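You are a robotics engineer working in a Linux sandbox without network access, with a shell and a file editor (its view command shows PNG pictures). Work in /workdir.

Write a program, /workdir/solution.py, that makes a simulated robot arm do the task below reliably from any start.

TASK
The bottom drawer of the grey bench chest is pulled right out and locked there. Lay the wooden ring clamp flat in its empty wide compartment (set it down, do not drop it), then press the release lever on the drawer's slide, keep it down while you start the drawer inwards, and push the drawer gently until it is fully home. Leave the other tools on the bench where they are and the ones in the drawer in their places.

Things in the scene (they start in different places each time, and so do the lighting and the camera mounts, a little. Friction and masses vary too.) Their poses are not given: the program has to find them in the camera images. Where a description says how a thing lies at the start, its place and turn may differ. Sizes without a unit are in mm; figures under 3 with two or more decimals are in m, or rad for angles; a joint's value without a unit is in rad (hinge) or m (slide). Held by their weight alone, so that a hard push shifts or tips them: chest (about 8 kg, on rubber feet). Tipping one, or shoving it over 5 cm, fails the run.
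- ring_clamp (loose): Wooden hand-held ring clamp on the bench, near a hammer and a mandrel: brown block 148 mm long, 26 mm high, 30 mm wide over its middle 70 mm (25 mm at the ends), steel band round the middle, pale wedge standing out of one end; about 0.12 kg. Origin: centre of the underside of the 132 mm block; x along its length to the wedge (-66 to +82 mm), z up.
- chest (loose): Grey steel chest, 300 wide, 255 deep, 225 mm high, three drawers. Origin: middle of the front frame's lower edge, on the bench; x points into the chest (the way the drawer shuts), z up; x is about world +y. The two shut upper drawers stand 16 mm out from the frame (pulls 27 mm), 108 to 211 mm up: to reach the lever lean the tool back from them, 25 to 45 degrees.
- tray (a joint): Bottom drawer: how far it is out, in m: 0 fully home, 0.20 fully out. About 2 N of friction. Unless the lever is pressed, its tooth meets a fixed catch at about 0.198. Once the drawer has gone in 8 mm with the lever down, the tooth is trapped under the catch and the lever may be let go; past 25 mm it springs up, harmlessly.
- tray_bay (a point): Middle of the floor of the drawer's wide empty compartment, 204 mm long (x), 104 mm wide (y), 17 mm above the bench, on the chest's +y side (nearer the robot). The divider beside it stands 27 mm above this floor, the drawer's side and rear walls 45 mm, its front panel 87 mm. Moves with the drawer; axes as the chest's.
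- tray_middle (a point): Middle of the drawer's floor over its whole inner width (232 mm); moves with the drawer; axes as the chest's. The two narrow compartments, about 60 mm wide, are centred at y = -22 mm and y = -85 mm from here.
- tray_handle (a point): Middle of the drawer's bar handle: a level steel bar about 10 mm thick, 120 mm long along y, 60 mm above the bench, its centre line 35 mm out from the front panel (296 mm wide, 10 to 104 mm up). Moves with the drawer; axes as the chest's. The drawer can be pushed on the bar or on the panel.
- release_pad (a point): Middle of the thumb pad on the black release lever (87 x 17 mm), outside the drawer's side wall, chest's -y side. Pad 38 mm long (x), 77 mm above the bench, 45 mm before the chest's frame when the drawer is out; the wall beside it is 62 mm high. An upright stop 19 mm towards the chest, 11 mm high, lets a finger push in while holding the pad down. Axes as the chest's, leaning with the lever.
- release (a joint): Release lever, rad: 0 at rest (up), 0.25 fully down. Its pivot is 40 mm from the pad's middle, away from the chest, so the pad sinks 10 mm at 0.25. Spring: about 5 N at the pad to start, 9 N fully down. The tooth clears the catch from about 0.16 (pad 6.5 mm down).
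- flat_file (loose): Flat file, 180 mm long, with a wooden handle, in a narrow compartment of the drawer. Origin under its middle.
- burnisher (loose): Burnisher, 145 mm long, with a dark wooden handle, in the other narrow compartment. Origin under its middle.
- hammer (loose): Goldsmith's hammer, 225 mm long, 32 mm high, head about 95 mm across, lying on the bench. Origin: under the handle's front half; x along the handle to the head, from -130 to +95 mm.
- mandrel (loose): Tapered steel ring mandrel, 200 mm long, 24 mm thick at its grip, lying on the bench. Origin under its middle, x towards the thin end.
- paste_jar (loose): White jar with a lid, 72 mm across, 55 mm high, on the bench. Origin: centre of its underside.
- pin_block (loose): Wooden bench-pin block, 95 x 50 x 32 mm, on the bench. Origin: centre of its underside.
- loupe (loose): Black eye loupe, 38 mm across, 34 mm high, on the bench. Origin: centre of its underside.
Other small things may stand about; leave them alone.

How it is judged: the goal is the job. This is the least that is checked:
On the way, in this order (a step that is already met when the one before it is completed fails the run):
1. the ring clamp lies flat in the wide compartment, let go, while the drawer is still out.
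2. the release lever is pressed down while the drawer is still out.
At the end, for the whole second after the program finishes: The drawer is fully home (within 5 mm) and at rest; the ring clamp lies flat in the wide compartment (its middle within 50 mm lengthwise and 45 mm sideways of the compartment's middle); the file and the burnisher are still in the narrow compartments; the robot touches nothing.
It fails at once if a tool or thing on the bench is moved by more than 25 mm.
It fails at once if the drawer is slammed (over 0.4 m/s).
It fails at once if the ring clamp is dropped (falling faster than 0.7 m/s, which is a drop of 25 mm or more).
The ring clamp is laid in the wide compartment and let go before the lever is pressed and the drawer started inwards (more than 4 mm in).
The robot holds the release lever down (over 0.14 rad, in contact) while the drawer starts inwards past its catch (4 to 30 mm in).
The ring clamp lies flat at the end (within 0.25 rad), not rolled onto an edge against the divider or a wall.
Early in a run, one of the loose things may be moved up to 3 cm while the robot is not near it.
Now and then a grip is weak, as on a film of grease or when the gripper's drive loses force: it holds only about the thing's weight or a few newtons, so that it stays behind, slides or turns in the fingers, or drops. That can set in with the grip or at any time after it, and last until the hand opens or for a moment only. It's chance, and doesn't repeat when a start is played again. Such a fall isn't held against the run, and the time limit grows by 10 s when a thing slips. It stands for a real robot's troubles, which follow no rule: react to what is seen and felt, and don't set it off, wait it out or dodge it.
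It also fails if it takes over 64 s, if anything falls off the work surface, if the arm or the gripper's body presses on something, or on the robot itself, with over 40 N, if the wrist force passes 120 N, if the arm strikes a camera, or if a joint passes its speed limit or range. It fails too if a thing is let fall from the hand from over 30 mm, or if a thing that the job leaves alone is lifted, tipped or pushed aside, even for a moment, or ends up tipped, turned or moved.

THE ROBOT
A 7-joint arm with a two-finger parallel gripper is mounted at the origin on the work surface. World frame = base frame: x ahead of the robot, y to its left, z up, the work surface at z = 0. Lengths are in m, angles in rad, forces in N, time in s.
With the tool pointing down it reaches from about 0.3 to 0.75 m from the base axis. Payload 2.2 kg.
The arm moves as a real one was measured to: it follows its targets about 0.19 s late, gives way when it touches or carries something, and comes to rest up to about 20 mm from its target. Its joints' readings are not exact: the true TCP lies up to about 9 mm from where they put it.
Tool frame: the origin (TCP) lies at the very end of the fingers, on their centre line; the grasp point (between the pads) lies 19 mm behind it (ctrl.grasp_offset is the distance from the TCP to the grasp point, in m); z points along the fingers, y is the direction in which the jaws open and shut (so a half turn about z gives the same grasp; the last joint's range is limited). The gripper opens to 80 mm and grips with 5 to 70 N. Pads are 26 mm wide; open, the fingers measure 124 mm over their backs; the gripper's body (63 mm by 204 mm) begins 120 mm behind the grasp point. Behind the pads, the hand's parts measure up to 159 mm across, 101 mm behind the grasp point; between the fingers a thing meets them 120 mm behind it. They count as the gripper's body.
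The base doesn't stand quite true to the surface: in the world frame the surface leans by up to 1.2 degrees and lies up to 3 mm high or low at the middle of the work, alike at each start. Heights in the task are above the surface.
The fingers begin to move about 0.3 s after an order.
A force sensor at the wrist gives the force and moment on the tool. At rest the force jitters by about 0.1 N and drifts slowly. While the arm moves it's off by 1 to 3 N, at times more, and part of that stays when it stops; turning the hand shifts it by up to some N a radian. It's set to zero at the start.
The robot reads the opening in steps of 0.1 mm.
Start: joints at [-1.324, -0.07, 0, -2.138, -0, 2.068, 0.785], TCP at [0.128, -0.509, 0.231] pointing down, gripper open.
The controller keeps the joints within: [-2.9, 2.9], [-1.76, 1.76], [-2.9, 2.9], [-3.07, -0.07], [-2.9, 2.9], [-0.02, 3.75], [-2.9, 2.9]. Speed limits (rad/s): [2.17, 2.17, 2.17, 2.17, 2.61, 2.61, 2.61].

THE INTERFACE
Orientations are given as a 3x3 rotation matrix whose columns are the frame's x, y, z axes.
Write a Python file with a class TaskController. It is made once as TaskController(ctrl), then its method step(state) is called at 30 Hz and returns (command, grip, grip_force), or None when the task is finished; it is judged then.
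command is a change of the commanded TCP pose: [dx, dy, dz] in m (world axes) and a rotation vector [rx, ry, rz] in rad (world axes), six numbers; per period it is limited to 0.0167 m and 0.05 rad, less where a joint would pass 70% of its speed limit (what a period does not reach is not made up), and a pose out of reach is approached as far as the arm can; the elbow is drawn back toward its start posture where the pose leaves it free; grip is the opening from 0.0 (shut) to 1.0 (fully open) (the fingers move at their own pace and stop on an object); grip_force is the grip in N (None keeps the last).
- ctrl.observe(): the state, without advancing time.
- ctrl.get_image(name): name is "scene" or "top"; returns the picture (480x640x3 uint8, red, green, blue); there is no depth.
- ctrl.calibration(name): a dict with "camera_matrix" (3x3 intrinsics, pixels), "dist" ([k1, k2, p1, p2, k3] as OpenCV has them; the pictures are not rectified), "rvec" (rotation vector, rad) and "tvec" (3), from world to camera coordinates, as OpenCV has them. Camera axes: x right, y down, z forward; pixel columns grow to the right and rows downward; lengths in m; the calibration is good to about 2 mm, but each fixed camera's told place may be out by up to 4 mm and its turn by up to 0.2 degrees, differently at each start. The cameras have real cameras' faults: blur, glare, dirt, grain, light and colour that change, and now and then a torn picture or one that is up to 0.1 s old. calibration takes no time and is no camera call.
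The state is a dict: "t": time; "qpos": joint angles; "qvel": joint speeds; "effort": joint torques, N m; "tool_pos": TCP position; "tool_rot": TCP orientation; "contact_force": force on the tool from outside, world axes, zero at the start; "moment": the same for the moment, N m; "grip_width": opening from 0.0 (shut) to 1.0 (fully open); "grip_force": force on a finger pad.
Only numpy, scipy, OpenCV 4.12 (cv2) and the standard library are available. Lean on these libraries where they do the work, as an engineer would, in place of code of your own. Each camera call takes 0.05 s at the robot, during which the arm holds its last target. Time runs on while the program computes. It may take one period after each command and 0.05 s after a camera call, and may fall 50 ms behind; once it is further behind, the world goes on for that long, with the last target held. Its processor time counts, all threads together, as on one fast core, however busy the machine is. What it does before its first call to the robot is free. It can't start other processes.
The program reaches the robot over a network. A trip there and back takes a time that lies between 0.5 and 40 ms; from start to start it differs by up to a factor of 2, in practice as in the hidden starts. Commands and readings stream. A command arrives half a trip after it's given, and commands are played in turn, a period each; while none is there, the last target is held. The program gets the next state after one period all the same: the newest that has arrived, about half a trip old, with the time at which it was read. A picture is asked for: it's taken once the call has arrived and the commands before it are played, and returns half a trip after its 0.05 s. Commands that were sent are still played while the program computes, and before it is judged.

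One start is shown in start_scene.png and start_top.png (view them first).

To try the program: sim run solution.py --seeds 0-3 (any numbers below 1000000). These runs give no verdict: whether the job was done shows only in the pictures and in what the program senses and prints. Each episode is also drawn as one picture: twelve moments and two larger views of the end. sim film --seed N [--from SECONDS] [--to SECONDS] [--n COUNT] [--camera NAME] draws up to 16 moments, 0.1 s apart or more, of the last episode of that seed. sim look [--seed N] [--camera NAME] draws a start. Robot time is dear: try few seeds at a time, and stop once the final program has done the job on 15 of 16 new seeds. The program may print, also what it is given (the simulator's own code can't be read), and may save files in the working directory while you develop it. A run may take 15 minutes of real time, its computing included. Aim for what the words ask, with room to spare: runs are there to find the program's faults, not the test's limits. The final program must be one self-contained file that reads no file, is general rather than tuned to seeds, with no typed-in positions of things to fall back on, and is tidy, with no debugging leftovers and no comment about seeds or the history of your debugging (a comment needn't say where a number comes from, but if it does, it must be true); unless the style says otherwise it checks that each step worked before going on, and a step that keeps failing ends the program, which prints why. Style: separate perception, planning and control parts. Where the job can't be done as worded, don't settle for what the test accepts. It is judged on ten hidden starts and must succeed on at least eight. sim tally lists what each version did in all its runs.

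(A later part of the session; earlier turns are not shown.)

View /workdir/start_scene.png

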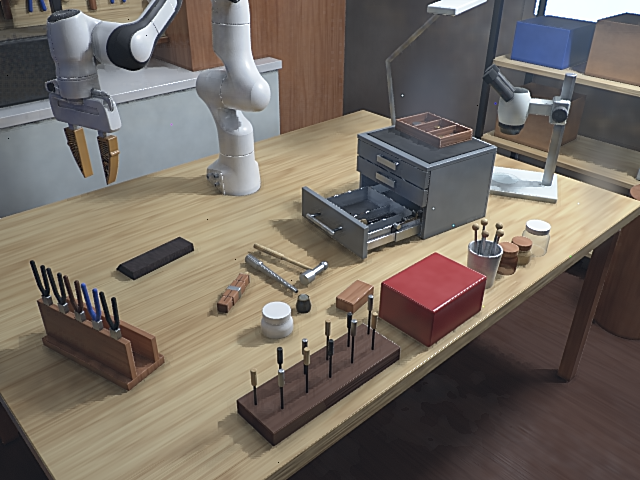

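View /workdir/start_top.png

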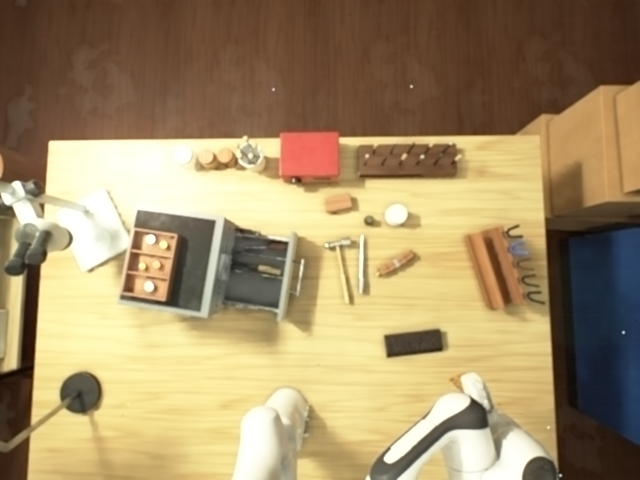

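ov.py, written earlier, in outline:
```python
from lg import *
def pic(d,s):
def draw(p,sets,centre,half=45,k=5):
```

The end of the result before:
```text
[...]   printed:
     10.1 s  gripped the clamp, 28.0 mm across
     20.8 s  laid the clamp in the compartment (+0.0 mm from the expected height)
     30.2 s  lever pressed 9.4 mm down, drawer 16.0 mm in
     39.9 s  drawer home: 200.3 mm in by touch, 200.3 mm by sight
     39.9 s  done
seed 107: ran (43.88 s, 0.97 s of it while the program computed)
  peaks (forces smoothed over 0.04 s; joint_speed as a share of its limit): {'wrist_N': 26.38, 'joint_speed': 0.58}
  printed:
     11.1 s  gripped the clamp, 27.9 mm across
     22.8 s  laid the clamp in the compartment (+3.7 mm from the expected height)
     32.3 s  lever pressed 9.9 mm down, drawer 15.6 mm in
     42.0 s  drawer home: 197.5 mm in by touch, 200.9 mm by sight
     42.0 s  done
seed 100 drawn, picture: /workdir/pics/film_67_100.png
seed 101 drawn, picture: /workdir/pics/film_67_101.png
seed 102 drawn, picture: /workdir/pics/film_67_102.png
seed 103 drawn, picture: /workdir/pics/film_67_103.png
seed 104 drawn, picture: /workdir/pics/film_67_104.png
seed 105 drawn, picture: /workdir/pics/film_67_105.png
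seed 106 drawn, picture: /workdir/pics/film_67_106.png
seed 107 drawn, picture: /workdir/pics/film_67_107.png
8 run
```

```bash
cd /workdir && sim run solution.py --seeds 108-115 2>&1; sim tally | tail -3
```

View /workdir/pics/film_67_105.png

```text
seed 108: ran (43.58 s, 0.8 s of it while the program computed)
  peaks (forces smoothed over 0.04 s; joint_speed as a share of its limit): {'wrist_N': 25.47, 'joint_speed': 0.62}
  printed:
     11.1 s  gripped the clamp, 27.9 mm across
     22.1 s  laid the clamp in the compartment (+2.1 mm from the expected height)
     32.2 s  lever pressed 9.5 mm down, drawer 16.8 mm in
     41.7 s  drawer home: 199.0 mm in by touch, 202.0 mm by sight
     41.7 s  done
seed 109: ran (45.11 s, 0.89 s of it while the program computed)
  peaks (forces smoothed over 0.04 s; joint_speed as a share of its limit): {'wrist_N': 29.33, 'joint_speed': 0.6}
  printed:
     12.7 s  gripped the clamp, 27.8 mm across
     23.8 s  laid the clamp in the compartment (+0.4 mm from the expected height)
     33.5 s  lever pressed 8.4 mm down, drawer 15.0 mm in
     43.2 s  drawer home: 202.8 mm in by touch, 200.2 mm by sight
     43.2 s  done
seed 110: ran (45.53 s, 2.69 s of it while the program computed)
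  peaks (forces smoothed over 0.04 s; joint_speed as a share of its limit): {'wrist_N': 7.05, 'joint_speed': 0.44}
  printed:
      8.7 s  stowing the clamp: the fingers landed on something beside the clamp
     20.3 s  stowing the clamp: the fingers landed on something beside the clamp
     32.0 s  stowing the clamp: the fingers landed on something beside the clamp
     43.9 s  stowing the clamp: the fingers landed on something beside the clamp
     43.9 s  giving up: stowing the clamp failed 4 times
seed 111: ran (43.12 s, 0.88 s of it while the program computed)
  peaks (forces smoothed over 0.04 s; joint_speed as a share of its limit): {'wrist_N': 26.25, 'joint_speed': 0.58}
  printed:
     11.7 s  gripped the clamp, 27.9 mm across
     22.2 s  laid the clamp in the compartment (+1.5 mm from the expected height)
     31.5 s  lever pressed 9.3 mm down, drawer 15.7 mm in
     41.3 s  drawer home: 199.9 mm in by touch, 200.3 mm by sight
     41.3 s  done
seed 112: ran (42.7 s, 0.93 s of it while the program computed)
  peaks (forces smoothed over 0.04 s; joint_speed as a share of its limit): {'wrist_N': 26.74, 'joint_speed': 0.63}
  printed:
      9.6 s  gripped the clamp, 27.8 mm across
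     21.4 s  laid the clamp in the compartment (+3.0 mm from the expected height)
     31.2 s  lever pressed 9.2 mm down, drawer 17.3 mm in
     40.8 s  drawer home: 199.0 mm in by touch, 198.5 mm by sight
     40.8 s  done
seed 113: ran (42.63 s, 0.77 s of it while the program computed)
  peaks (forces smoothed over 0.04 s; joint_speed as a share of its limit): {'wrist_N': 26.51, 'joint_speed': 0.61}
  printed:
      9.5 s  gripped the clamp, 27.9 mm across
     21.2 s  laid the clamp in the compartment (+2.2 mm from the expected height)
     31.1 s  lever pressed 9.7 mm down, drawer 15.4 mm in
     40.7 s  drawer home: 198.6 mm in by touch, 200.9 mm by sight
     40.7 s  done
seed 114: ran (40.98 s, 0.82 s of it while the program computed)
  peaks (forces smoothed over 0.04 s; joint_speed as a share of its limit): {'wrist_N': 25.14, 'joint_speed': 0.59}
  printed:
      8.7 s  gripped the clamp, 27.9 mm across
     20.3 s  laid the clamp in the compartment (+0.1 mm from the expected height)
     29.4 s  lever pressed 9.1 mm down, drawer 16.6 mm in
     39.1 s  drawer home: 200.7 mm in by touch, 202.0 mm by sight
     39.1 s  done
seed 115: ran (71.19 s, 2.39 s of it while the program computed)
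  peaks (forces smoothed over 0.04 s; joint_speed as a share of its limit): {'wrist_N': 22.85, 'joint_speed': 0.59}
  printed:
     10.5 s  gripped the clamp, 27.9 mm across
     11.3 s  stowing the clamp: the clamp slipped out of the fingers
     24.4 s  gripped the clamp, 27.8 mm across
     25.1 s  stowing the clamp: the clamp slipped out of the fingers
     37.8 s  gripped the clamp, 27.8 mm across
     50.0 s  laid the clamp in the compartment (+2.3 mm from the expected height)
     59.6 s  lever pressed 11.4 mm down, drawer 13.7 mm in
     69.3 s  drawer home: 197.9 mm in by touch, 198.8 mm by sight
     69.3 s  done
seed 108 drawn, picture: /workdir/pics/film_75_108.png
seed 109 drawn, picture: /workdir/pics/film_75_109.png
seed 110 drawn, picture: /workdir/pics/film_75_110.png
seed 111 drawn, picture: /workdir/pics/film_75_111.png
seed 112 drawn, picture: /workdir/pics/film_75_112.png
seed 113 drawn, picture: /workdir/pics/film_75_113.png
seed 114 drawn, picture: /workdir/pics/film_75_114.png
seed 115 drawn, picture: /workdir/pics/film_75_115.png
8 run
version 17, drop0.py: 1 runs, on seeds 20; peak wrist force 24 N, highest fall 94 mm, largest shift of a thing to be left alone 2 mm
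version 18, dev.py: 2 runs, on seeds 21-22; peak wrist force 26 N, highest fall 0 mm, largest shift of a thing to be left alone 0 mm
version 19, solution.py as it stands: 16 runs, on seeds 100-115; peak wrist force 29 N, highest fall 0 mm, largest shift of a thing to be left alone 10 mm
```

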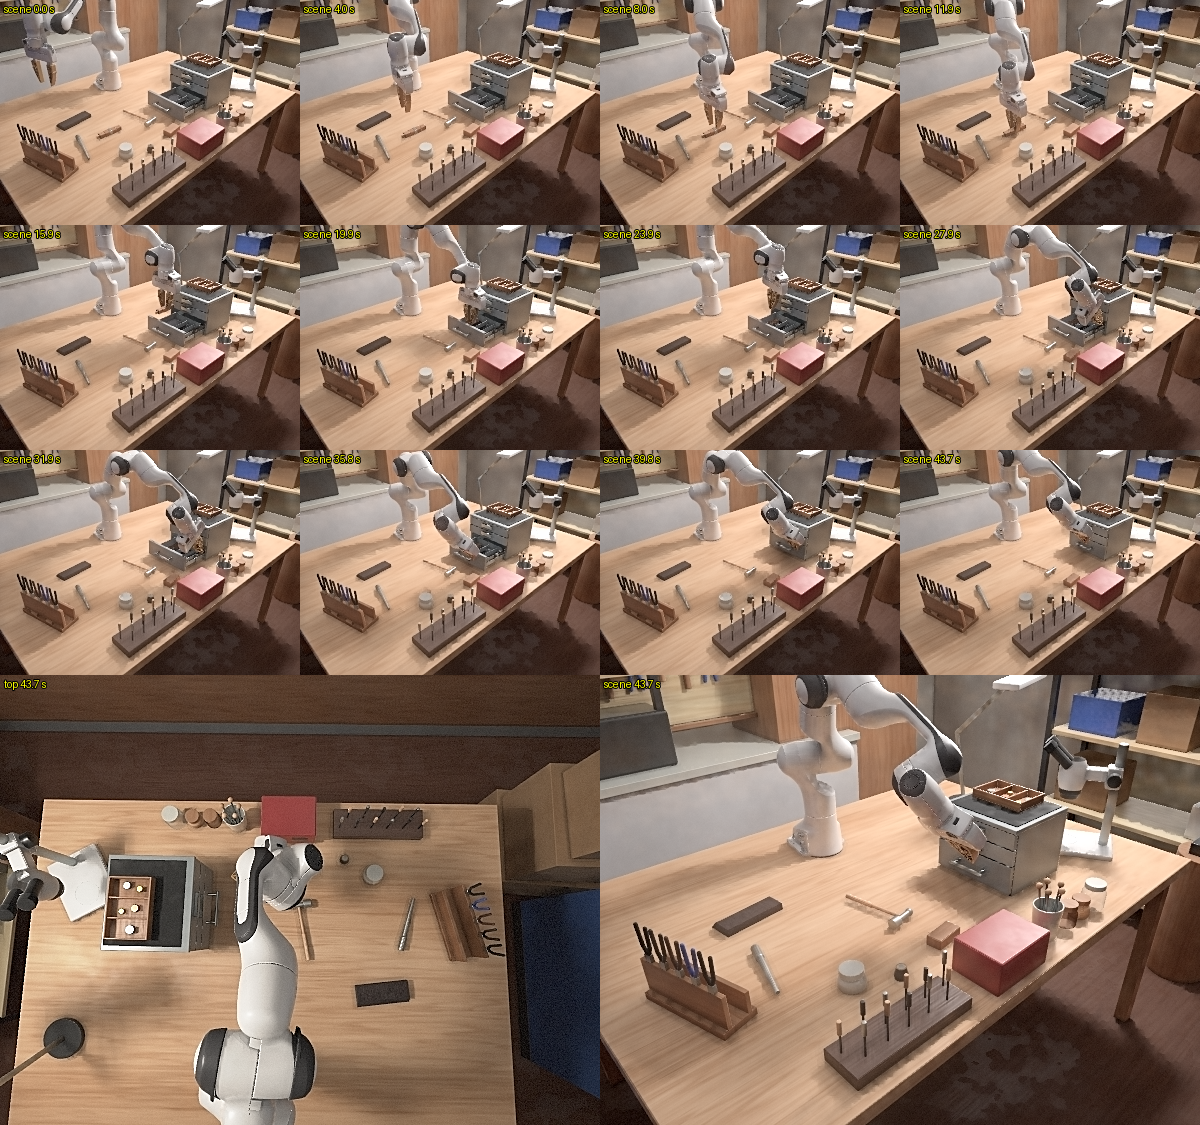

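View /workdir/pics/film_75_110.png

View /workdir/pics/film_75_115.png

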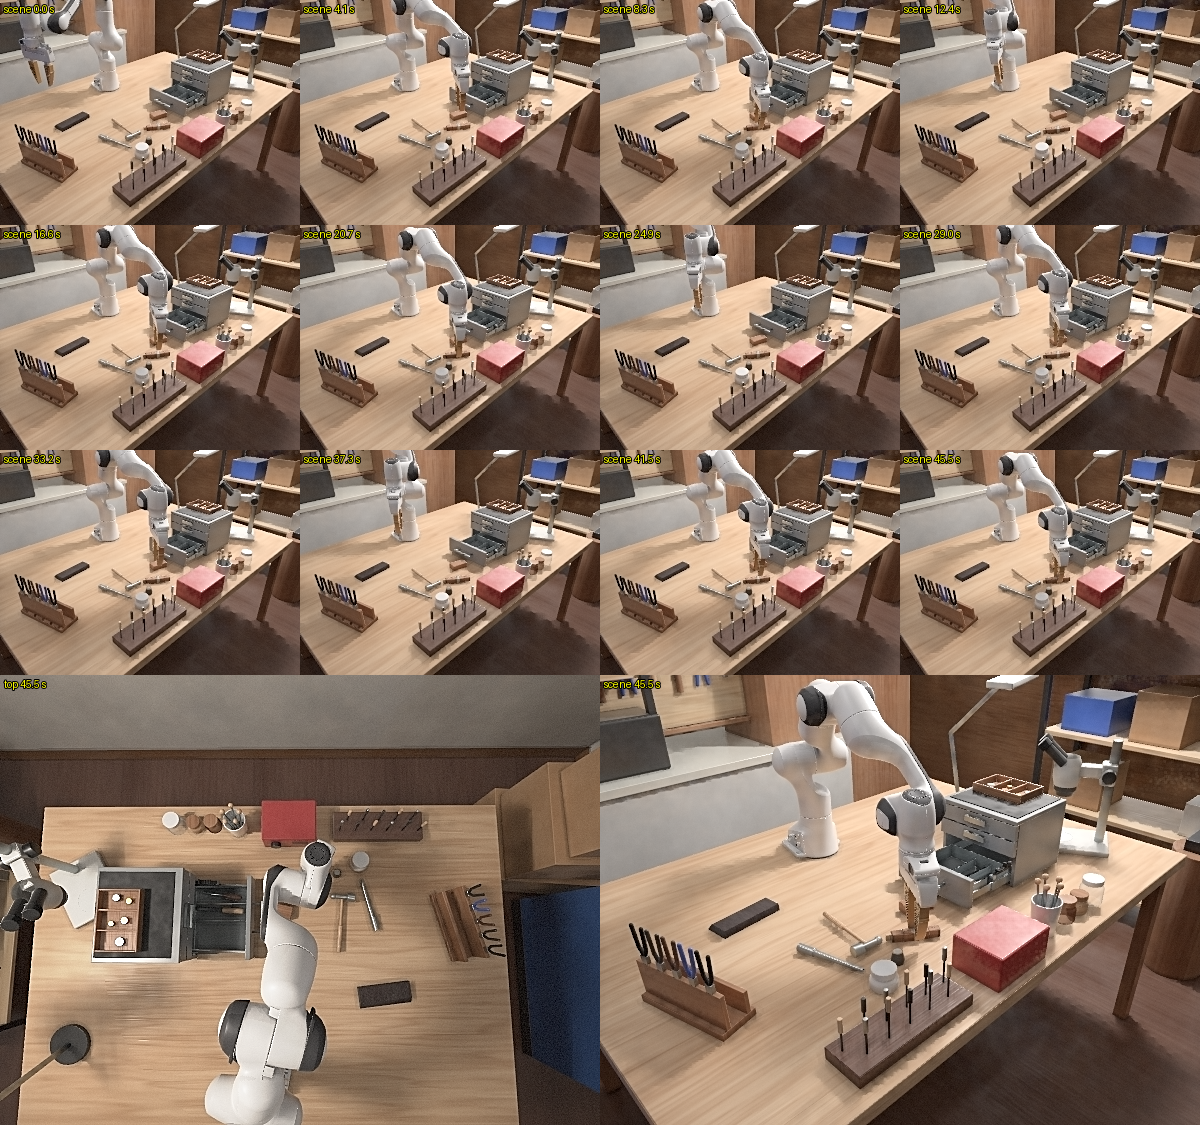

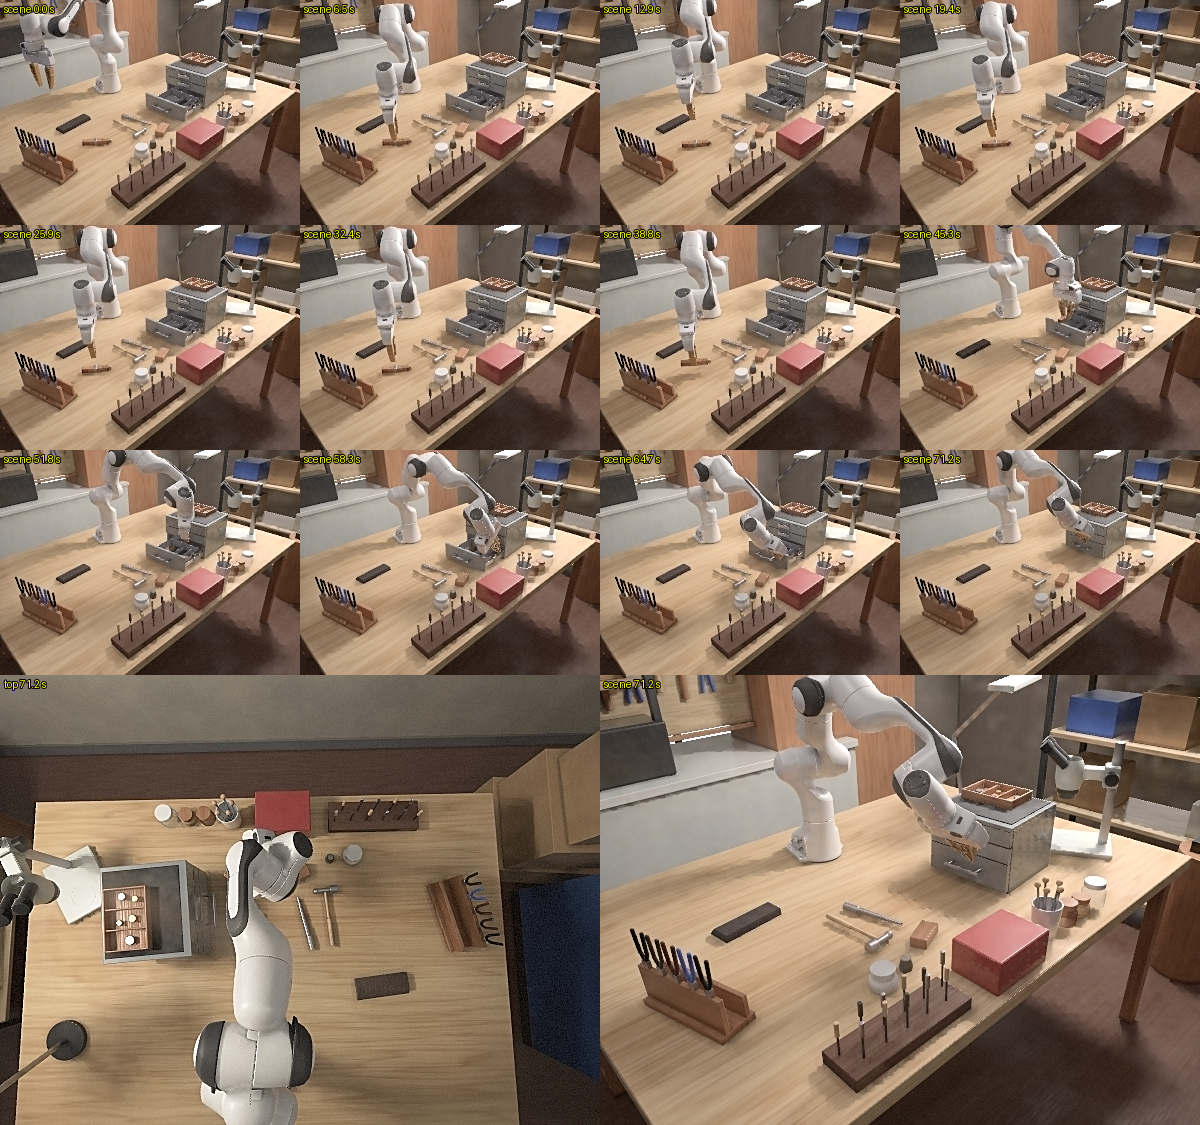

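```bash
cd /workdir && cat cap.py; ls data; sim run cap.py --seeds 110 | grep -v drawn; ls -t data | head -2
```

```text
import numpy as np, pickle, time, os
class TaskController:
    def __init__(s, ctrl):
        s.c=ctrl
        d={'cal':{n:ctrl.calibration(n) for n in('top','scene')},'top':[],'scene':[]}
        for i in range(3):
            for n in('top','scene'): d[n].append(ctrl.get_image(n))
        d['st']=ctrl.observe()
        k=len(os.listdir('/workdir/data'))
        pickle.dump(d,open('/workdir/data/c%d_%d.pkl'%(time.time()*1000%1e9,os.getpid()),'wb'))
        print(d['cal'],d['st'],ctrl.grasp_offset,[a for a in dir(ctrl) if a[0]!='_'])
    def step(s,st): return None
c216527147_1044.pkl
c216529920_1045.pkl
c216561095_1665.pkl
c216563823_1666.pkl
c216564694_1664.pkl
c216564953_1663.pkl
c216581863_2855.pkl
c216585114_2858.pkl
c216586123_2861.pkl
c216587743_2864.pkl
c216601396_4013.pkl
c216604228_4050.pkl
probe.pkl
seed 110: ran (1.82 s)
  peaks (forces smoothed over 0.04 s; joint_speed as a share of its limit): {'wrist_N': 0.05, 'joint_speed': 0.0}
  printed:
    {'top': {'camera_matrix': array([[349.69333333,   0.        , 320.84666667],
           [  0.        , 349.48      , 244.40666667],
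           [  0.        ,   0.        ,   1.        ]]), 'dist': array([0., 0., 0., 0., 0.]), 'rvec': array([ 2.15856171, -2.16330497,  0.11380253]), 'tvec': array([-0.11835229,  0.56505553,  1.15986623])}, 'scene': {'camera_matrix': array([[590. ,   0. , 324.4],
           [  0. , 590. , 246.8],
           [  0. ,   0. ,   1. ]]), 'dist': array([0., 0., 0., 0., 0.]), 'rvec': array([ 1.9787658 ,  0.8284218 , -0.46815831]), 'tvec': array([-0.29988956, -0.19198118,  1.92385286])}} {'t': 0.5, 'qpos': array([-1.32398738e+00, -6.73374754e-02, -3.01358177e-06, -2.13915902e+00,
           -6.15812830e-06,  2.06763283e+00,  7.85040489e-01]), 'qvel': array([ 0.00472035,  0.0009679 ,  0.00097583,  0.00087788,  0.00123152,
            0.00162849, -0.00196696]), 'effort': array([ -0.15785164, -28.25505884,  -0.28884427,  23.06982048,
             0.588071  ,   2.48942772,   0.08623252]), 'tool_pos': array([ 0.12805781, -0.50828791,  0.2290843 ]), 'tool_rot': array([[ 2.44269383e-01, -9.69706868e-01, -1.02838678e-03],
           [-9.69698367e-01, -2.44271548e-01,  4.06050448e-03],
           [-4.18870471e-03,  5.36805874e-06, -9.99991227e-01]]), 'contact_force': array([-0.00887188,  0.03032769,  0.0274702 ]), 'moment': array([0.00469356, 0.00491247, 0.00776252]), 'grip_force': 0.0, 'grip_width': 0.9995652173913044} 0.0189 ['PlanningError', 'calibration', 'get_image', 'grasp_offset', 'observe']
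1 run
c221960662_20117.pkl
probe.pkl
```

```bash
cd /workdir && cat > cands.py <<'E'
from ov import *
import glob
def starts():
    for f in sorted(glob.glob('data/c*.pkl')):
        d=pickle.load(open(f,'rb'));yield f,[Picture(Camera(d['cal'][n]),d[n]) for n in('top','scene')]
    seen=set()
    for f in sorted(glob.glob('logs/*.pkl'))[::-1]:
        d=pickle.load(open(f,'rb'));key=tuple(np.round(d['cal']['scene']['rvec'],5))
        if key in seen: continue
        seen.add(key);yield f,[Picture(Camera(d['cal'][s['name']]),[s['img']]*3) for s in d['S'][:2]]
def cands(top,side,chest):
    places = grid(np.arange(0.26, 0.76, 0.006), np.arange(-0.58, 0.30, 0.006), [CLAMP_HEIGHT / 2])
    places=places[chest.to_local(places)[:,0]<PANEL_FRONT]
    rotations = [turn(z=a) for a in np.arange(16) * np.pi / 16]
    scores = np.array([sum(clamp_colour_score(p, places, rot) for p in (side,top)) for rot in rotations])
    out=[]
    for _ in range(5):
        i, j = np.unravel_index(scores.argmax(), scores.shape);s0=scores.max()
        scores[:, np.linalg.norm(places - places[j], axis=1) < 0.025] = -np.inf
        c,s=track_clamp(side, Pose(places[j], rotations[i]), 0.012)
        out.append((c,s0,s,clamp_colour_score(side,c.pos[None],c.rot)[0],clamp_colour_score(top,c.pos[None],c.rot)[0]))
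    return out
if __name__=='__main__':
    d=pickle.load(open('data/c221960662_20117.pkl','rb'));top,side=[Picture(Camera(d['cal'][n]),d[n]) for n in('top','scene')]
    ch=find_chest([top,side]);C=cands(top,side,ch)
    for c in C: print(c[0].pos*1e3,'%.2f'%c[0].yaw,' '.join('%.3f'%v for v in c[1:]))
    m=C[0][0].pos
    sheet([draw(p,s,m,half=60,k=6) for s0 in(0,1) for p in(side,top) for s in [[c[0].to_world(clamp_edges(c[0],p.camera)[:,0]) for c in C[:3]] if s0 else []]],2)
E
python3 cands.py
```

View /tmp/a.png

```text
[ 626.4 -133.6   13. ] 0.99 0.225 0.333 0.172 0.040
[ 641.6 -147.8   13. ] 1.03 0.197 0.367 0.225 -0.046
[ 613.3 -250.2   13. ] 1.73 0.094 0.204 0.140 -0.027
[ 622.3 -347.9   13. ] 1.58 0.091 0.115 0.027 0.021
[ 465.3 -287.8   13. ] 2.83 0.087 0.199 0.137 -0.029
```

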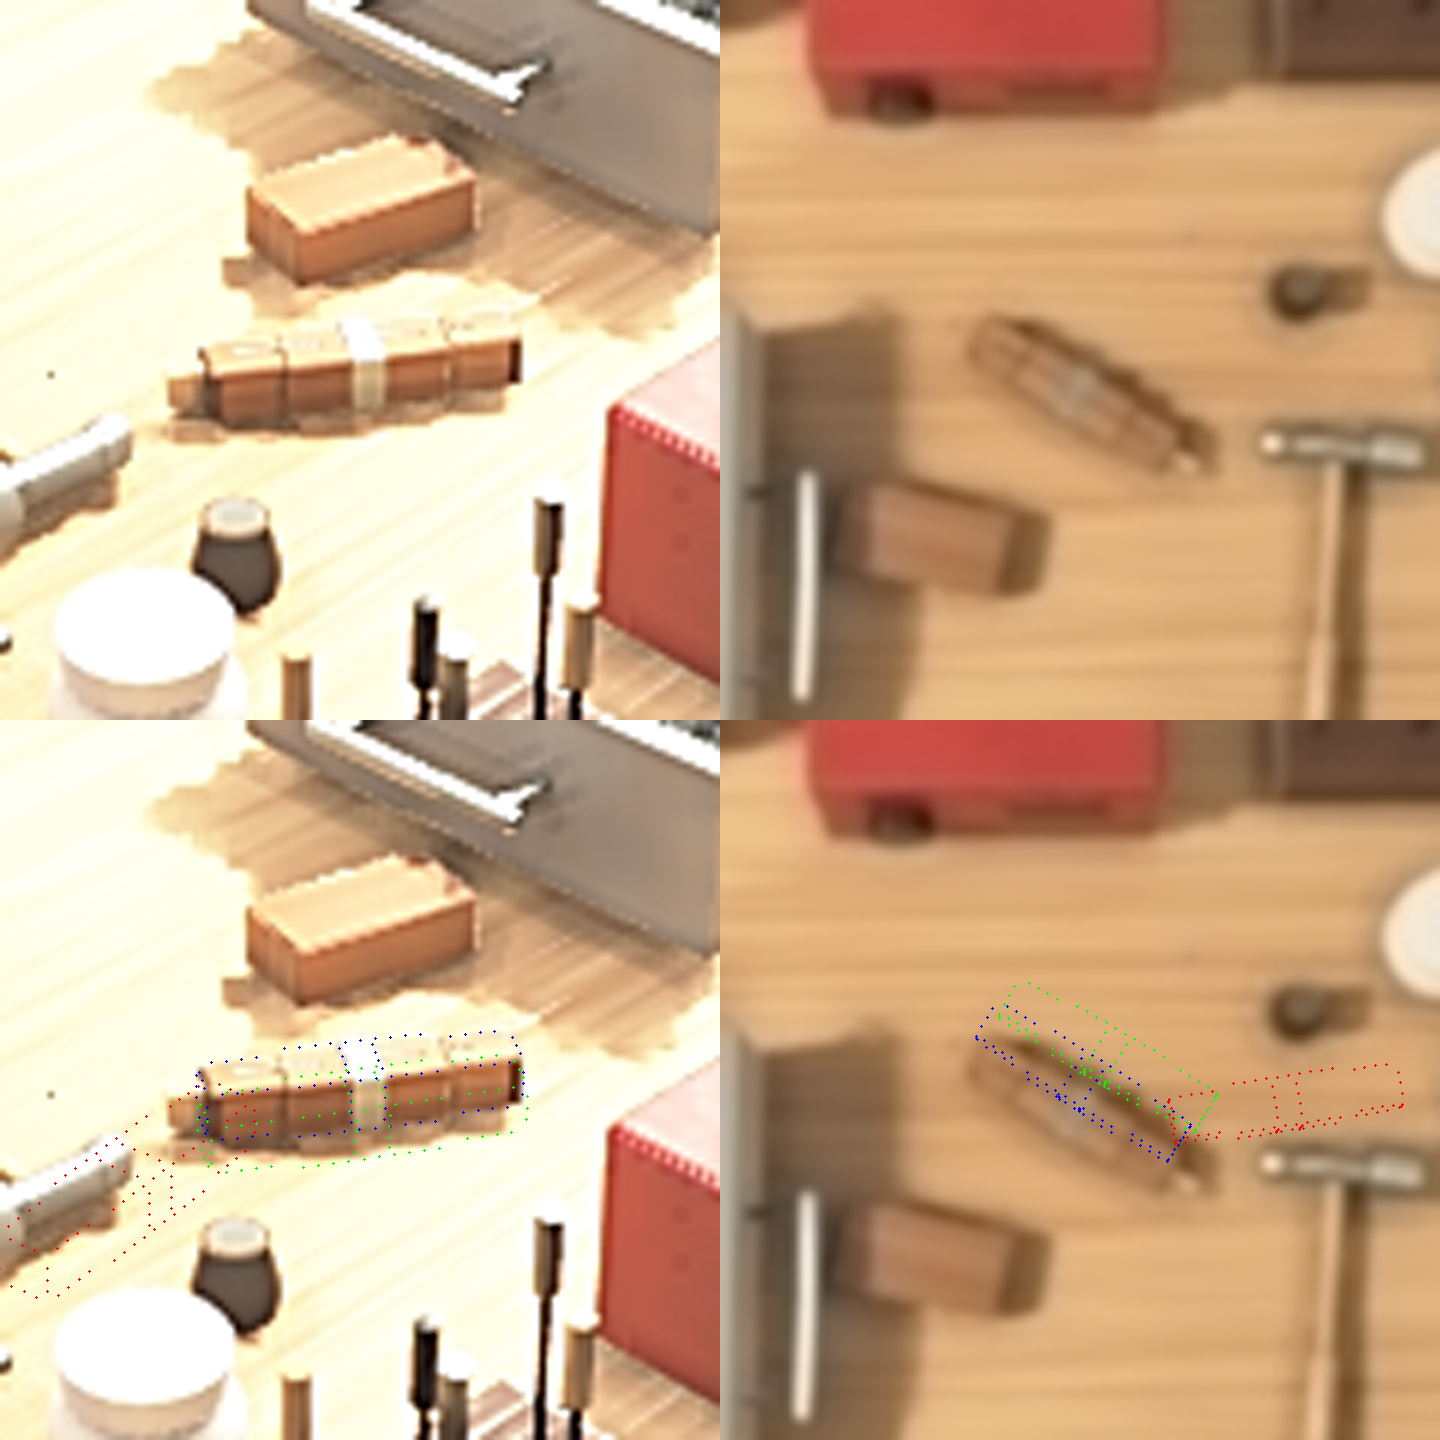

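```bash
cd /workdir && cat > dis.py <<'E'
from cands import *
seen=set()
for f,(top,side) in starts():
    key=tuple(np.round(side.camera.centre,5))
    if key in seen: continue
    seen.add(key)
    ch=find_chest([top,side]);c,s=find_clamp_on_bench(top,side,ch,False)
    t,ts=track_clamp(top,c,0.021)
    print(f[-16:],c.pos[:2]*1e3,'%.2f %.2f'%(s,ts),'top-side',(t.pos-c.pos)[:2]*1e3,'dyaw %.2f'%(t.yaw-c.yaw),'shift',top.camera.shift,side.camera.shift,'ch',ch.pos*1e3,np.degrees(ch.rot[:2,2]),'sat %.2f'%(side.image[160:340,160:480,0]>250).mean())
E
mv dis.py disag.py; python3 disag.py; python3 - <<'E'
from cands import *
d=pickle.load(open('data/c221960662_20117.pkl','rb'));top,side=[Picture(Camera(d['cal'][n]),d[n]) for n in('top','scene')]
ch=find_chest([top,side])
sheet([draw(p,[ch.to_world(chest_edges(p is top,.006)[:,0])],ch.to_world([0,0,.11]),half=115,k=4) for p in(side,top)],2)
E
```

View /tmp/a.png

```text
6527147_1044.pkl [ 509.4 -216.8] 0.44 0.25 top-side [-2.6  6.7] dyaw -0.00 shift [-0.4  0.1] [-0.1  1.3] ch [487.1 203.9  -0.9] [-0.3 -0.7] sat 0.01
6529920_1045.pkl [ 482.8 -169.5] 0.41 0.12 top-side [ -3.3 -23.5] dyaw -0.05 shift [ 0.1 -0.7] [-0.7 -2.7] ch [508.6 205.4  -0.8] [-0.1 -0.3] sat 0.12
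6561095_1665.pkl [ 488.9 -268.9] 0.42 0.25 top-side [-15.9   6.3] dyaw -0.04 shift [ 0.3 -0.9] [-0.6 -1.1] ch [576.5 182.8  -1.5] [-0.2 -0.3] sat 0.09
6563823_1666.pkl [ 583.  -178.7] 0.28 0.20 top-side [-4.8  1.9] dyaw 0.01 shift [ 0.4 -0.7] [-0.4  0.6] ch [517.3 145.7  -2.3] [-0.1 -0.1] sat 0.06
6564694_1664.pkl [ 611.5 -224. ] 0.35 0.22 top-side [-3.3  3.9] dyaw -0.01 shift [ 0.3 -0.5] [-0.8 -0. ] ch [525.7 173.6  -2.2] [-0.  -0.1] sat 0.04
6564953_1663.pkl [462.3 -55.8] 0.35 0.23 top-side [-5.6  4.8] dyaw -0.01 shift [ 0.2 -0.5] [-0.2 -1.8] ch [506.  273.   -2.4] [-0.1 -0.2] sat 0.11
6581863_2855.pkl [619.3 -68.4] 0.39 0.22 top-side [-4.6  3.1] dyaw -0.03 shift [ 0.  -0.1] [ 0.5 -0.2] ch [456.3 270.4  -2.8] [-0.4 -0.3] sat 0.14
6585114_2858.pkl [ 433.2 -378.1] 0.34 0.26 top-side [-2.6  6.9] dyaw 0.00 shift [ 0.1  0.3] [ 1.3 -1.5] ch [526.8 268.5  -3.4] [-0.1 -0.1] sat 0.00
6586123_2861.pkl [ 475.6 -217.4] 0.34 0.28 top-side [-5.2  4.6] dyaw -0.02 shift [ 0.3 -0.2] [ 0.7  2.1] ch [516.1 260.5  -2.4] [-0.1 -0.2] sat 0.34
6587743_2864.pkl [ 592.6 -121.9] 0.35 0.15 top-side [ -1.1 -20.3] dyaw -0.02 shift [ 0.3 -0.9] [-1. -1.] ch [481.8 166.   -0.6] [-0.2 -0.3] sat 0.05
6601396_4013.pkl [ 518.2 -410.8] 0.46 0.22 top-side [-9.3  6.5] dyaw -0.03 shift [ 0.5 -0.4] [ 1.  -0.3] ch [508.6 230.7  -2.5] [-0.3 -0.3] sat 0.04
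6604228_4050.pkl [ 429.6 -395.1] 0.50 0.20 top-side [-4.7  5.2] dyaw -0.01 shift [-0.1 -0.1] [-0.1  0.5] ch [520.9 210.1  -1.7] [-0.  -0.3] sat 0.02
960662_20117.pkl [ 626.4 -133.6] 0.33 0.15 top-side [-21.3   5.4] dyaw 0.05 shift [ 0.2 -0.5] [-0.1  1.5] ch [513.1 269.1  -4.9] [-0.2 -0.1] sat 0.58
s/r221239749.pkl [ 563.2 -184.2] 0.37 0.23 top-side [-2.  13.9] dyaw 0.08 shift [ 0.4 -0.3] [ 0.3 -1. ] ch [499.9 218.1  -2.5] [-0.2 -0.3] sat 0.16
s/r221239744.pkl [530.3 -66.7] 0.28 0.21 top-side [-4.5  6.6] dyaw 0.02 shift [-0.6 -0.3] [-1.4 -1.7] ch [545.5 273.6  -1.6] [-0.4 -0.3] sat 0.00
s/r220999527.pkl [ 589.6 -333.5] 0.39 0.20 top-side [-4.  -0.7] dyaw 0.13 shift [ 0.1  0. ] [ 0.8  0.9] ch [468.8 229.2  -1.9] [-0.1 -0.2] sat 0.00
s/r220999263.pkl [ 408.7 -506.3] 0.46 0.21 top-side [-7.1  7.3] dyaw -0.03 shift [ 1.1 -0.7] [ 0.7 -0.2] ch [576.1 144.7  -1.2] [-0.3 -0.2] sat 0.01
s/r220912318.pkl [ 468.6 -140.6] 0.46 0.26 top-side [-1.6  6.4] dyaw -0.06 shift [-0.2 -0.1] [-0.1 -0.7] ch [522.  229.   -1.5] [-0.3 -0.3] sat 0.06
s/r220912238.pkl [ 384.7 -378.8] 0.45 0.21 top-side [-6.1  7.6] dyaw -0.05 shift [-0.  -1.1] [-1.  -0.9] ch [568.2 229.9  -2.5] [-0.1 -0.3] sat 0.12
s/r220354987.pkl [ 564.2 -360.1] 0.41 0.16 top-side [ -9.7 -21. ] dyaw 0.01 shift [ 0.4  0.4] [ 1.6  1.1] ch [575.6 155.6  -2. ] [ 0.  -0.3] sat 0.01
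s/r220353021.pkl [ 460.4 -400.4] 0.42 0.25 top-side [-5.   7.3] dyaw 0.01 shift [ 0.1  0.1] [ 0.6  0.3] ch [516.4 184.1  -1.1] [-0.2 -0.3] sat 0.00
s/r219888418.pkl [ 456.6 -208. ] 0.42 0.24 top-side [-8.   6.3] dyaw 0.00 shift [-0.3 -0. ] [ 0.2  1.2] ch [541.2 251.3  -2.7] [-0.1 -0.5] sat 0.45
s/r219887985.pkl [ 489.9 -205.8] 0.33 0.22 top-side [-6.   3.6] dyaw 0.00 shift [ 0.8  0.3] [ 1.9  0.1] ch [560.5 163.2  -1.7] [-0.1 -0.2] sat 0.00
s/r219692193.pkl [ 555.9 -156.9] 0.36 0.23 top-side [-6.4  7.1] dyaw 0.01 shift [-0.5  0.1] [ 0.1  1.6] ch [520.7 256.7  -4. ] [-0.3 -0.2] sat 0.03
s/r219691800.pkl [ 485.4 -106.7] 0.34 0.24 top-side [-19.    2.9] dyaw 0.00 shift [ 0.  -0.7] [-0.8  0.4] ch [575.  220.4  -2.5] [-0.2 -0.2] sat 0.08
```

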